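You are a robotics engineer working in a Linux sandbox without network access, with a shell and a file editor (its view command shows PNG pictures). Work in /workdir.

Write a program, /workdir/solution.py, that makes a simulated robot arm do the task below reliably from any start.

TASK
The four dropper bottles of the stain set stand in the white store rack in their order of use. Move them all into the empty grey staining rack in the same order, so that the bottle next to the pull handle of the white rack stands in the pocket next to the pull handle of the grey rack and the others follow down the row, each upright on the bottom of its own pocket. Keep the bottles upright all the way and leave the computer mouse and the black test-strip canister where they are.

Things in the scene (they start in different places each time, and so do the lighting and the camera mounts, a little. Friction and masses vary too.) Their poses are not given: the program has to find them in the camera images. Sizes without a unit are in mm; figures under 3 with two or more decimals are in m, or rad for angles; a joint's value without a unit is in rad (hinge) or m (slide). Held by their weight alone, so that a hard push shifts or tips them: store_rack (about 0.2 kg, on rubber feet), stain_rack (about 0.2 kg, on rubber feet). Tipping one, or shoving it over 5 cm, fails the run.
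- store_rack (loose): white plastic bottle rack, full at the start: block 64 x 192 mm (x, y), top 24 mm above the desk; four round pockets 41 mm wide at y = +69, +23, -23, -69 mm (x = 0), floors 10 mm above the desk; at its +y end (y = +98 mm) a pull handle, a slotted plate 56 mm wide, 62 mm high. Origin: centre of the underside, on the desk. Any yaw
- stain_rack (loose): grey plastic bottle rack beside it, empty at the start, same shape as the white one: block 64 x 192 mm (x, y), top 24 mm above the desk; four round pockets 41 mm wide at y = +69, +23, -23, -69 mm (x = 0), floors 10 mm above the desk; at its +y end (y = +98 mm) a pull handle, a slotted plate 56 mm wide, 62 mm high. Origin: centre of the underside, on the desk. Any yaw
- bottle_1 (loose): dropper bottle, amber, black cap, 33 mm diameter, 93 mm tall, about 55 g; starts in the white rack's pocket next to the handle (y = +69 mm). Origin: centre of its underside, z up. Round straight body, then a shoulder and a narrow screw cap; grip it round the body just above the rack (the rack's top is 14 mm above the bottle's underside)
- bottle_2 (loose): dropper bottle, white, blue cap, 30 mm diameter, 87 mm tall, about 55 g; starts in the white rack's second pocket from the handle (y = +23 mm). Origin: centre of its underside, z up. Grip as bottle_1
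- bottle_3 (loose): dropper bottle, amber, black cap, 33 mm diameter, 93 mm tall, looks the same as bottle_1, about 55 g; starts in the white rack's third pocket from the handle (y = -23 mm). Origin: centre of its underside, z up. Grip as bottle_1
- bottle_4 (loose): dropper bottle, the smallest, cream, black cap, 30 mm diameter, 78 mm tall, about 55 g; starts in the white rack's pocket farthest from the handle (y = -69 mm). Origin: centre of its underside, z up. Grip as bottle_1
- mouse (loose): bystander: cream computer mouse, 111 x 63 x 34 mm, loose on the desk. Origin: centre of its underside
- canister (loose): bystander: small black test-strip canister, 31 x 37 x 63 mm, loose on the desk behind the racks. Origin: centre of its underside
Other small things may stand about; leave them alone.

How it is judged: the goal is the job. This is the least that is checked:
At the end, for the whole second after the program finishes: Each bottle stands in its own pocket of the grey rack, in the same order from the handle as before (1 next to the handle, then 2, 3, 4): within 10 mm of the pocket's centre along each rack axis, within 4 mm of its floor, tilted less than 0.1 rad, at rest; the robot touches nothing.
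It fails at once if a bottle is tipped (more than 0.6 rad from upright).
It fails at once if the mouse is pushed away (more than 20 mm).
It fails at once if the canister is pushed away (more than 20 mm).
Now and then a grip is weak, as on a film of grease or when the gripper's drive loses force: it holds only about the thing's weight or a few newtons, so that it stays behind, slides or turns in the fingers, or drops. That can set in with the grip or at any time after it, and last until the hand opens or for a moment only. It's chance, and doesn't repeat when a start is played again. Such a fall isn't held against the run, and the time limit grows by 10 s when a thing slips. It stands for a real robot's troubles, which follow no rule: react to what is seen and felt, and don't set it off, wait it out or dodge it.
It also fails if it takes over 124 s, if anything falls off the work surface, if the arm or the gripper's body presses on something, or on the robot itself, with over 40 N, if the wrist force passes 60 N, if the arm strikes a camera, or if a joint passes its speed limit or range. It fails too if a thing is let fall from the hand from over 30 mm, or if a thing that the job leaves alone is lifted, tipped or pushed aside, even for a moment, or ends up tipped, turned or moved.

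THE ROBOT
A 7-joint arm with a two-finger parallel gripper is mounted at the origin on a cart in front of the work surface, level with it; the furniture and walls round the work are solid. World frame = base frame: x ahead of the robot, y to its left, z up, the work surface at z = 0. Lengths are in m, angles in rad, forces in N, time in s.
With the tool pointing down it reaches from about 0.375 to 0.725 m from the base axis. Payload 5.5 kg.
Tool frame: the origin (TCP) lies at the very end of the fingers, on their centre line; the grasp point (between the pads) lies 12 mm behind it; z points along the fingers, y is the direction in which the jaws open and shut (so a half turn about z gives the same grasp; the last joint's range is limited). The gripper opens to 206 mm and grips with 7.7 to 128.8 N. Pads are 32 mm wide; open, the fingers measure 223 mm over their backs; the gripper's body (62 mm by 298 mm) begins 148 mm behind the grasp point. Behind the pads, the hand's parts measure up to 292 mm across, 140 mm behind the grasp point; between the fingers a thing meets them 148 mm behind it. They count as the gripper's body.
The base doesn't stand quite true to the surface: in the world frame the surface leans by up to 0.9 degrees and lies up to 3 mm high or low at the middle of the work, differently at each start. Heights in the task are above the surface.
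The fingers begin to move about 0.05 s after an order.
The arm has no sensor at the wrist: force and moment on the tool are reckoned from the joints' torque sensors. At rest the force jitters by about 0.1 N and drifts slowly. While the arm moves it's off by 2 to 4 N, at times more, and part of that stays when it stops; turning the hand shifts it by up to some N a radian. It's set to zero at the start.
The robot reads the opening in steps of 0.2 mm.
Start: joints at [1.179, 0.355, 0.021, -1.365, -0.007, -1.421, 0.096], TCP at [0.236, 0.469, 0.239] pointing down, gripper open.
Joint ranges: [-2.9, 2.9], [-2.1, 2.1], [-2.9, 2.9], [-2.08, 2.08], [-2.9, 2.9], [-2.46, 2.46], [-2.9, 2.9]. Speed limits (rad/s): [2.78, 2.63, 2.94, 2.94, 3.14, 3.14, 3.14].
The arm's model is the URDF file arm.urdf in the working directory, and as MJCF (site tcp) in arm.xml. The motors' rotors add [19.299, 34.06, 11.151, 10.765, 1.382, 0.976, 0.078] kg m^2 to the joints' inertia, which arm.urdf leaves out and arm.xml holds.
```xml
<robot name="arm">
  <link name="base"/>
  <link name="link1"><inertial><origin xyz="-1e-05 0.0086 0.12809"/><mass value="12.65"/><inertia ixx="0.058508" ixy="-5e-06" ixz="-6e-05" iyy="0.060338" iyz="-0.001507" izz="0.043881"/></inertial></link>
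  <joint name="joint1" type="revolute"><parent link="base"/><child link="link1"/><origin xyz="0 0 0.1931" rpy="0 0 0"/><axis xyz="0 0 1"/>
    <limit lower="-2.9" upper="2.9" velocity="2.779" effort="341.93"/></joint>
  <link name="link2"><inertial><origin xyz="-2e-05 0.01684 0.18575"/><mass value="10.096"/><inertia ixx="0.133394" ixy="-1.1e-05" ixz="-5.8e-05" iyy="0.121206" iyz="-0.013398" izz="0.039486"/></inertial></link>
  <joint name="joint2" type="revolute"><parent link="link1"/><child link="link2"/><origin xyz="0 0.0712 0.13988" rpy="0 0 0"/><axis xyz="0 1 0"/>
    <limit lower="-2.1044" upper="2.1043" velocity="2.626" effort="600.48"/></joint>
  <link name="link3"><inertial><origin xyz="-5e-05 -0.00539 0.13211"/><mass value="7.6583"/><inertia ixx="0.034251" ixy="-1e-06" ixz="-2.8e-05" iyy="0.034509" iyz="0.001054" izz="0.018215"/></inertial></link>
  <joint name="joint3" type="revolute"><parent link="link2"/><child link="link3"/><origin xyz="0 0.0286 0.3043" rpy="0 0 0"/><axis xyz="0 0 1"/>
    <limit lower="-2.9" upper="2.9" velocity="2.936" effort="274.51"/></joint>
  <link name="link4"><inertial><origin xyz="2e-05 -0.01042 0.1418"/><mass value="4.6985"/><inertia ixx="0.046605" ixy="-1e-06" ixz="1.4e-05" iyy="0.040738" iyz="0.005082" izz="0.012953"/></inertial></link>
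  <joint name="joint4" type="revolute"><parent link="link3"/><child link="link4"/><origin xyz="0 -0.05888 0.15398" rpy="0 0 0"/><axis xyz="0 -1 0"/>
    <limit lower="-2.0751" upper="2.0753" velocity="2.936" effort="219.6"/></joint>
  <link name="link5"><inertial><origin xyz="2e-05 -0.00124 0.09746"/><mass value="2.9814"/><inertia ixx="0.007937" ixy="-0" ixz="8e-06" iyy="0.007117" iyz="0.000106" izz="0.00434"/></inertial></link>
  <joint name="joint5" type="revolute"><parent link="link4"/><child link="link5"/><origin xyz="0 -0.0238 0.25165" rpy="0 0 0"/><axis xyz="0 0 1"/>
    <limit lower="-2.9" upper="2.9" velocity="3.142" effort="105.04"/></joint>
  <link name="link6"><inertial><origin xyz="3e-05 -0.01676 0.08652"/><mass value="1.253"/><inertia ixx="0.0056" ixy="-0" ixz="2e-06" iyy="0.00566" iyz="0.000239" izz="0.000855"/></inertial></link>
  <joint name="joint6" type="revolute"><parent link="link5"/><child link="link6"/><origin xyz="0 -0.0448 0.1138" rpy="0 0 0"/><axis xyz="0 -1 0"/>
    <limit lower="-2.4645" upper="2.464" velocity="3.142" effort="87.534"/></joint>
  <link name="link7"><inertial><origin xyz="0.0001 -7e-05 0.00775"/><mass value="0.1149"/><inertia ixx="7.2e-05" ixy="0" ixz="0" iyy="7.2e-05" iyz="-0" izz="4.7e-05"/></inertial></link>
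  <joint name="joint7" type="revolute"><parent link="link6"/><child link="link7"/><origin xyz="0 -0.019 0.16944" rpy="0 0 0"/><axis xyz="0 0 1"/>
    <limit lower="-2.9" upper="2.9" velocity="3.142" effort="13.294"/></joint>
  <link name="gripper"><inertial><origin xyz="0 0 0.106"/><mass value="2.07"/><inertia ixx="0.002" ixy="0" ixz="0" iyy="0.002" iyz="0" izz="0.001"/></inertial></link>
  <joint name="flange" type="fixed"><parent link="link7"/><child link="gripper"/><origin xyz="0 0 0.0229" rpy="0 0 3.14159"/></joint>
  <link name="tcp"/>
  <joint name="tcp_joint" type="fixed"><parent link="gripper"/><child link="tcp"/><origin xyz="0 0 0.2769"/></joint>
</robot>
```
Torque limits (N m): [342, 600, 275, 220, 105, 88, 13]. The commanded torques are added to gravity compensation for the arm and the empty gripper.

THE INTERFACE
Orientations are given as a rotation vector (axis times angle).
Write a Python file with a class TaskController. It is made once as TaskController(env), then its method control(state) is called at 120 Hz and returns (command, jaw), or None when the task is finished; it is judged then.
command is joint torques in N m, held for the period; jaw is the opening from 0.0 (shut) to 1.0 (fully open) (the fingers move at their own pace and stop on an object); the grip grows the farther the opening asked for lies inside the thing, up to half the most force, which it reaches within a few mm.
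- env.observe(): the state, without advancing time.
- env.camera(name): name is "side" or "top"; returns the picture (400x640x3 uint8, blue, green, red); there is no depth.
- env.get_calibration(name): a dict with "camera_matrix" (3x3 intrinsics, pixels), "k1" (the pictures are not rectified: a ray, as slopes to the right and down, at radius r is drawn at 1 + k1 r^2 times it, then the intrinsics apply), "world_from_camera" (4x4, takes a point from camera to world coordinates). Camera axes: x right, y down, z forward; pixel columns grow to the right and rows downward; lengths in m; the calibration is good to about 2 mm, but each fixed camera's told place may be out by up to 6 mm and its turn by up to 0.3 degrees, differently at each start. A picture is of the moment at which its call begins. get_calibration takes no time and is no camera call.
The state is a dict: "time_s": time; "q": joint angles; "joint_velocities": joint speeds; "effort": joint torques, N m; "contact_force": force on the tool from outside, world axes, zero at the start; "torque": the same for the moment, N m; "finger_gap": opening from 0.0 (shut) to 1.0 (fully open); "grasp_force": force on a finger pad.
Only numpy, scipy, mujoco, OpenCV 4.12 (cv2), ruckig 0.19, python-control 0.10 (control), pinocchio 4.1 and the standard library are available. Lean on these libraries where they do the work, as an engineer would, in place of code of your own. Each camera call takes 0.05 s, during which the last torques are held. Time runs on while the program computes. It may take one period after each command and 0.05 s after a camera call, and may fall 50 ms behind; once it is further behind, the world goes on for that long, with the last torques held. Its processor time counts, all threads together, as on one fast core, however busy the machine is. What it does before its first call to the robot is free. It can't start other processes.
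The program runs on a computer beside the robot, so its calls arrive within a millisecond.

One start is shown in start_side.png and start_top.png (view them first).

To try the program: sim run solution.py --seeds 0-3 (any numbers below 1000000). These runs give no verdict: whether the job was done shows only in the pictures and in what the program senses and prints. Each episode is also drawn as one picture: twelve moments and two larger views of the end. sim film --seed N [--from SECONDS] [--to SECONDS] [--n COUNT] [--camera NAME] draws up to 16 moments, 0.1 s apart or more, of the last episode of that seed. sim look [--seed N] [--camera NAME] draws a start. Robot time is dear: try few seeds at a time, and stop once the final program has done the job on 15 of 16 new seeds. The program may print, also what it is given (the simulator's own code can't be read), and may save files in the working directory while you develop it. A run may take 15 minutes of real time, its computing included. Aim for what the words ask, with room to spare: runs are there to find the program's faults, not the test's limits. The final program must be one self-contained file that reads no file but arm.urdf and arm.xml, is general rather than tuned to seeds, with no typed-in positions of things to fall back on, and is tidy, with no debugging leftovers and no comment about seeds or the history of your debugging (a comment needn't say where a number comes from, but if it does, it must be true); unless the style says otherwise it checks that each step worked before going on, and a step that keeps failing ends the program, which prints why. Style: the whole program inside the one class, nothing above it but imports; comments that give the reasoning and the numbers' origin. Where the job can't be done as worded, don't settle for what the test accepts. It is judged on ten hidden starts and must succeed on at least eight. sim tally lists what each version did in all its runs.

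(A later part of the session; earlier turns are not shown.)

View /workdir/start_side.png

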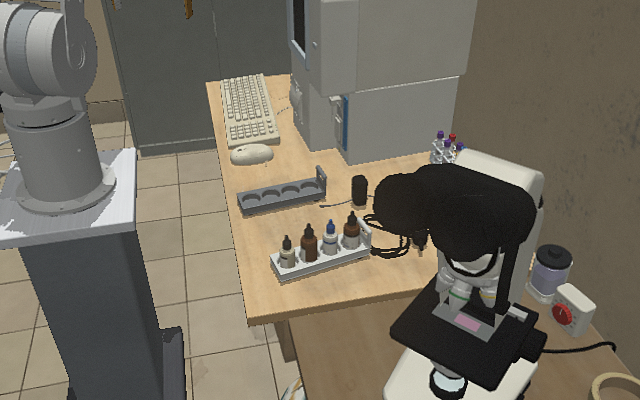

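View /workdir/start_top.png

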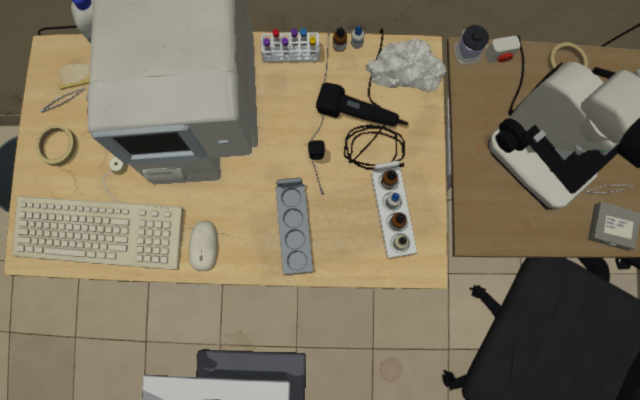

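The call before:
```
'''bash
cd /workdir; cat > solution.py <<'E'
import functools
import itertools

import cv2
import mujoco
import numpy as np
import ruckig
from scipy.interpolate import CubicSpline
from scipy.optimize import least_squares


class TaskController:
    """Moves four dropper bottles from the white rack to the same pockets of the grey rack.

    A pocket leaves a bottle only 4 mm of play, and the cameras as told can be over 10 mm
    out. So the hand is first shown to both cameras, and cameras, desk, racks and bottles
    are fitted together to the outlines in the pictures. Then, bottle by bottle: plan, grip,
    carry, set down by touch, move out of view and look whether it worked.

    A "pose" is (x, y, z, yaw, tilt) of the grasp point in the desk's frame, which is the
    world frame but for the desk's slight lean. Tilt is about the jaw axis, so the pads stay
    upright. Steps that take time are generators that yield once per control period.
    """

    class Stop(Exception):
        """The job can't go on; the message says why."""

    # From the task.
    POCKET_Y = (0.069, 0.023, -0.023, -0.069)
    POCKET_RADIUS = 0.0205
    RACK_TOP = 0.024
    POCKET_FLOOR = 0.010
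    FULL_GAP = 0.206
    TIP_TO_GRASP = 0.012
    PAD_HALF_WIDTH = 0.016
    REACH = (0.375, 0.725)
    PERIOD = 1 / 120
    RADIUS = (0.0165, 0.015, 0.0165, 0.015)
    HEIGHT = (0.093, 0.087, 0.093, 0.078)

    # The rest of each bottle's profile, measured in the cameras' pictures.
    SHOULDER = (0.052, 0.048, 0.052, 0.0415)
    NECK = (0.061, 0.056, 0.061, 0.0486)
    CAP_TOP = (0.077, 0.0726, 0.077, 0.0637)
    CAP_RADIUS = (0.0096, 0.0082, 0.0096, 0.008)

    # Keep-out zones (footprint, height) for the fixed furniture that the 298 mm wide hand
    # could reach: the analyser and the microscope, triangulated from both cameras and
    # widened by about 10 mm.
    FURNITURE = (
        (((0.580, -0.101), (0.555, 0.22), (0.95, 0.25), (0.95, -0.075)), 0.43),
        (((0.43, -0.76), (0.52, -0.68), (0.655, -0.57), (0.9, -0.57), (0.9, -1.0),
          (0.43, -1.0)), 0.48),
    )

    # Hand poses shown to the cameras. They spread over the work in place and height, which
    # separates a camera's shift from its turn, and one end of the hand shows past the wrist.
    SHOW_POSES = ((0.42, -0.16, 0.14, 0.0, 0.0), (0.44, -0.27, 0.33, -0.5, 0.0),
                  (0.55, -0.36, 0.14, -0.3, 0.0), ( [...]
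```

```text
0 [0.87, 0.81, 0.96, 0.99, 1.0, 0.98, 1.0, 0.97] [1.69, 2.77, 1.66, 2.3] [ 0.4801 -0.1587  1.1384] 0.41 0.88
    0 0.09s (3, 3, array([ 0.54, -0.45,  0.05, -1.2 ,  0.  ]), array([ 0.42, -0.13,  0.05, -0.5 ,  0.  ]), np.float64(0.094))
      false 0.6348285 False
    1 0.11s (2, 4, array([ 0.52, -0.41,  0.05, -0.66,  0.  ]), array([ 0.46, -0.15,  0.05, -0.51,  0.  ]), np.float64(0.09))
      false 0.5142456 False
    2 0.08s (2, 4, array([ 0.5 , -0.36,  0.05, -0.73,  0.  ]), array([ 0.5 , -0.17,  0.05, -0.22,  0.  ]), np.float64(0.094))
      false 0.481653 False
    3 0.05s (2, 2, array([ 0.49, -0.32,  0.05,  0.02,  0.  ]), array([ 0.54, -0.19,  0.05,  0.07,  0.  ]), np.float64(0.084))
      false 0.4767873 False
1 [0.6, 0.59, 1.0, 0.88, 1.0, 0.94, 0.94, 0.96] [1.31, 2.0, 1.74, 2.13] [ 0.51   -0.3697  2.2678] 0.37 0.83
    0 0.11s (2, 3, array([ 0.47, -0.23,  0.05,  1.44,  0.  ]), array([ 0.46, -0.41,  0.05,  0.76,  0.  ]), np.float64(0.094))
      false 0.5639123 False
    1 0.10s (2, 3, array([ 0.47, -0.18,  0.05,  1.03,  0.  ]), array([ 0.49, -0.38,  0.05,  1.04,  0.  ]), np.float64(0.09))
      false 0.59219986 False
    2 0.06s (2, 3, array([ 0.47, -0.14,  0.05,  1.02,  0.  ]), array([ 0.53, -0.35,  0.05,  1.01,  0.  ]), np.float64(0.094))
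      false 0.36708447 False
    3 0.05s (2, 2, array([ 0.47, -0.09,  0.05,  0.31,  0.  ]), array([ 0.56, -0.33,  0.05,  0.28,  0.  ]), np.float64(0.084))
      false 0.8424057 False
2 [0.84, 0.98, 0.99, 0.99, 1.0, 0.98, 1.0, 0.95] [1.7, 1.99, 1.69, 1.96] [ 0.479  -0.1588  3.1868] 0.38 0.86
    0 0.09s (3, 4, array([ 0.56, -0.43,  0.05, -0.76,  0.  ]), array([ 0.48, -0.23,  0.05, -1.54,  0.  ]), np.float64(0.094))
      false 0.7160847 False
    1 0.09s (3, 4, array([ 0.52, -0.4 ,  0.05, -1.25,  0.  ]), array([ 0.48, -0.18,  0.05, -1.26,  0.  ]), np.float64(0.09))
      false 0.68516403 False
    2 0.09s (2, 4, array([ 0.49, -0.37,  0.05, -1.15,  0.  ]), array([ 0.48, -0.14,  0.05, -1.68,  0.  ]), np.float64(0.094))
      false 0.7239442 False
    3 0.09s (2, 4, array([ 0.46, -0.34,  0.05,  1.16, -0.12]), array([ 0.48, -0.09,  0.05,  1.21, -0.12]), np.float64(0.084))
      false 0.6656722 False
3 [0.83, 0.99, 0.99, 0.96, 0.99, 0.97, 1.0, 0.99] [1.75, 2.55, 1.71, 1.61] [ 0.4979 -0.3925  3.8419] 0.42 0.93
    0 0.06s (2, 3, array([ 0.42, -0.12,  0.05, -0.88,  0.  ]), array([ 0.54, -0.45,  0.05, -0.89,  0.  ]), np.float64(0.094))
    1 0.06s (2, 3, array([ 0.45, -0.15,  0.05, -0.33,  0.  ]), array([ 0.51, -0.41,  0.05, -0.37,  0.  ]), np.float64(0.09))
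    2 0.05s (2, 3, array([ 0.49, -0.19,  0.05, -0.37,  0.  ]), array([ 0.48, -0.37,  0.05, -0.36,  0.  ]), np.float64(0.094))
    3 0.08s (3, 2, array([ 0.52, -0.22,  0.05, -1.  ,  0.  ]), array([ 0.45, -0.34,  0.05, -1.04,  0.  ]), np.float64(0.084))
4 [0.83, 0.98, 0.97, 0.98, 1.0, 0.99, 0.98, 0.97] [1.73, 2.41, 1.49, 2.04] [ 0.4707 -0.1646  3.9349] 0.37 0.87
    0 0.10s (3, 4, array([ 0.56, -0.43,  0.05, -0.86,  0.  ]), array([ 0.52, -0.21,  0.05, -0.99,  0.  ]), np.float64(0.094))
    1 0.09s (2, 4, array([ 0.53, -0.4 ,  0.05, -0.35,  0.  ]), array([ 0.49, -0.18,  0.05, -0.36,  0.  ]), np.float64(0.09))
    2 0.08s (2, 4, array([ 0.5 , -0.37,  0.05, -0.34,  0.  ]), array([ 0.45, -0.15,  0.05, -0.32,  0.  ]), np.float64(0.094))
    3 0.07s (2, 3, array([ 0.47, -0.33,  0.05, -0.22,  0.  ]), array([ 0.42, -0.12,  0.05, -0.27,  0.  ]), np.float64(0.084))
5 [0.84, 1.0, 1.0, 1.0, 1.0, 0.96, 1.0, 0.96] [1.45, 2.72, 1.39, 1.97] [ 0.5131 -0.38    3.1268] 0.40 0.88
    0 0.06s (2, 3, array([ 0.53, -0.13,  0.05,  0.45,  0.  ]), array([ 0.51, -0.45,  0.05,  1.58,  0.  ]), np.float64(0.094))
    1 0.05s (2, 2, array([ 0.49, -0.16,  0.05,  0.89,  0.  ]), array([ 0.51, -0.4 ,  0.05,  1.13,  0.  ]), np.float64(0.09))
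    2 0.05s (2, 2, array([ 0.45, -0.18,  0.05,  0.93,  0.  ]), array([ 0.51, -0.36,  0.05,  0.99,  0.  ]), np.float64(0.094))
    3 0.05s (2, 2, array([ 0.41, -0.2 ,  0.05,  1.05,  0.  ]), array([ 0.51, -0.31,  0.05,  1.06,  0.  ]), np.float64(0.084))
6 [0.84, 1.0, 1.0, 1.0, 0.99, 0.96, 0.99, 0.96] [0.39, 0.99, 0.32, 0.8] [ 0.4834 -0.1617  4.9155] 0.39 0.88
    0 0.07s (2, 3, array([ 0.54, -0.33,  0.05,  0.96,  0.  ]), array([ 0.55, -0.15,  0.05,  0.24,  0.  ]), np.float64(0.094))
    1 0.06s (2, 3, array([ 0.53, -0.37,  0.05,  0.49,  0.  ]), array([ 0.51, -0.16,  0.05,  0.5 ,  0.  ]), np.float64(0.09))
    2 0.05s (2, 2, array([ 0.5 , -0.4 ,  0.05,  0.42,  0.  ]), array([ 0.46, -0.17,  0.05,  0.45,  0.  ]), np.float64(0.094))
    3 0.05s (2, 2, array([ 0.47, -0.45,  0.05,  0.05,  0.  ]), array([ 0.42, -0.18,  0.05,  0.  ,  0.  ]), np.float64(0.084))
7 [0.86, 0.79, 1.0, 1.0, 1.0, 0.98, 1.0, 0.98] [1.58, 2.82, 1.76, 2.23] [ 0.5128 -0.3788  1.7213] 0.40 0.88
    0 0.05s (2, 2, array([ 0.54, -0.15,  0.05,  0.12,  0.  ]), array([ 0.44, -0.39,  0.05,  0.18,  0.  ]), np.float64(0.094))
    1 0.05s (2, 2, array([ 0.5 , -0.16,  0.05, -0.01,  0.  ]), array([ 0.49, -0.38,  0.05,  0.04,  0.  ]), np.float64(0.09))
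    2 0.05s (2, 2, array([ 0.45, -0.16,  0.05, -0.05,  0.  ]), array([ 0.54, -0.38,  0.05, -0.01,  0.  ]), np.float64(0.094))
    3 0.05s (2, 3, array([ 0.4 , -0.17,  0.05,  0.01,  0.  ]), array([ 0.58, -0.37,  0.05,  0.03,  0.  ]), np.float64(0.084))
8 [0.86, 1.0, 0.98, 1.0, 1.0, 0.98, 1.0, 0.97] [1.75, 2.98, 2.16, 2.43] [ 0.4805 -0.1703  5.183 ] 0.39 0.86
    0 0.07s (2, 3, array([ 0.44, -0.41,  0.05,  0.45,  0.  ]), array([ 0.54, -0.14,  0.05,  0.45,  0.  ]), np.float64(0.094))
    1 0.05s (2, 2, array([ 0.48, -0.39,  0.05,  0.02,  0.  ]), array([ 0.5 , -0.16,  0.05, -0.01,  0.  ]), np.float64(0.09))
    2 0.05s (2, 2, array([ 0.52, -0.37,  0.05, -0.02,  0.  ]), array([ 0.46, -0.18,  0.05,  0.03,  0.  ]), np.float64(0.094))
    3 0.05s (2, 3, array([ 0.57, -0.35,  0.05,  0.05,  0.  ]), array([ 0.42, -0.2 ,  0.05,  0.05,  0.  ]), np.float64(0.084))
9 [0.79, 0.79, 0.99, 0.99, 1.0, 0.91, 1.0, 0.97] [1.39, -0.21, 1.63, 2.21] [ 0.5222 -0.3836  2.3274] 0.41 0.88
    0 0.05s (2, 3, array([ 0.42, -0.18,  0.05,  0.39,  0.  ]), array([ 0.47, -0.43,  0.05,  0.76,  0.  ]), np.float64(0.094))
    1 0.05s (2, 2, array([ 0.46, -0.17,  0.05,  0.35,  0.  ]), array([ 0.51, -0.4 ,  0.05,  0.33,  0.  ]), np.float64(0.09))
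    2 0.05s (2, 2, array([ 0.5 , -0.14,  0.05,  0.22,  0.  ]), array([ 0.54, -0.37,  0.05,  0.2 ,  0.  ]), np.float64(0.094))
    3 0.05s (2, 2, array([ 0.54, -0.13,  0.05,  0.37, -0.12]), array([ 0.57, -0.34,  0.05,  0.37, -0.12]), np.float64(0.084))
10 [0.99, 0.82, 0.95, 1.0, 0.97, 0.98, 0.99, 0.97] [1.44, 1.57, 0.51, 0.9] [ 0.4738 -0.1652  1.8444] 0.40 0.87
    0 0.08s (3, 3, array([ 0.58, -0.41,  0.05, -0.42,  0.  ]), array([ 0.41, -0.18,  0.05,  0.28,  0.  ]), np.float64(0.094))
    1 0.06s (2, 3, array([ 0.54, -0.39,  0.05, -0.03,  0.  ]), array([ 0.45, -0.17,  0.05, -0.06,  0.  ]), np.float64(0.09))
    2 0.05s (2, 2, array([ 0.49, -0.37,  0.05, -0.05,  0.  ]), array([ 0.5 , -0.16,  0.05, -0.01,  0.  ]), np.float64(0.094))
    3 0.06s (2, 3, array([ 0.45, -0.36,  0.05,  0.13,  0.  ]), array([ 0.54, -0.15,  0.05,  0.14,  0.  ]), np.float64(0.084))
11 [0.79, 0.79, 0.98, 0.8, 1.0, 0.97, 0.96, 0.96] [2.14, 2.66, 1.62, 2.09] [ 0.4663 -0.1638  0.5185] 0.40 0.87
    0 0.09s (2, 4, array([ 0.52, -0.45,  0.05, -1.11,  0.  ]), array([ 0.43, -0.1 ,  0.05, -0.94,  0.  ]), np.float64(0.094))
    1 0.10s (2, 4, array([ 0.5 , -0.4 ,  0.05, -0.78,  0.  ]), array([ 0.45, -0.14,  0.05, -0.61,  0.  ]), np.float64(0.09))
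    2 0.06s (2, 3, array([ 0.48, -0.36,  0.05, -1.25,  0.  ]), array([ 0.48, -0.18,  0.05, -1.27,  0.  ]), np.float64(0.094))
    3 0.05s (2, 2, array([ 0.46, -0.32,  0.05, -0.91,  0.  ]), array([ 0.5 , -0.22,  0.05, -0.92,  0.  ]), np.float64(0.084))
```

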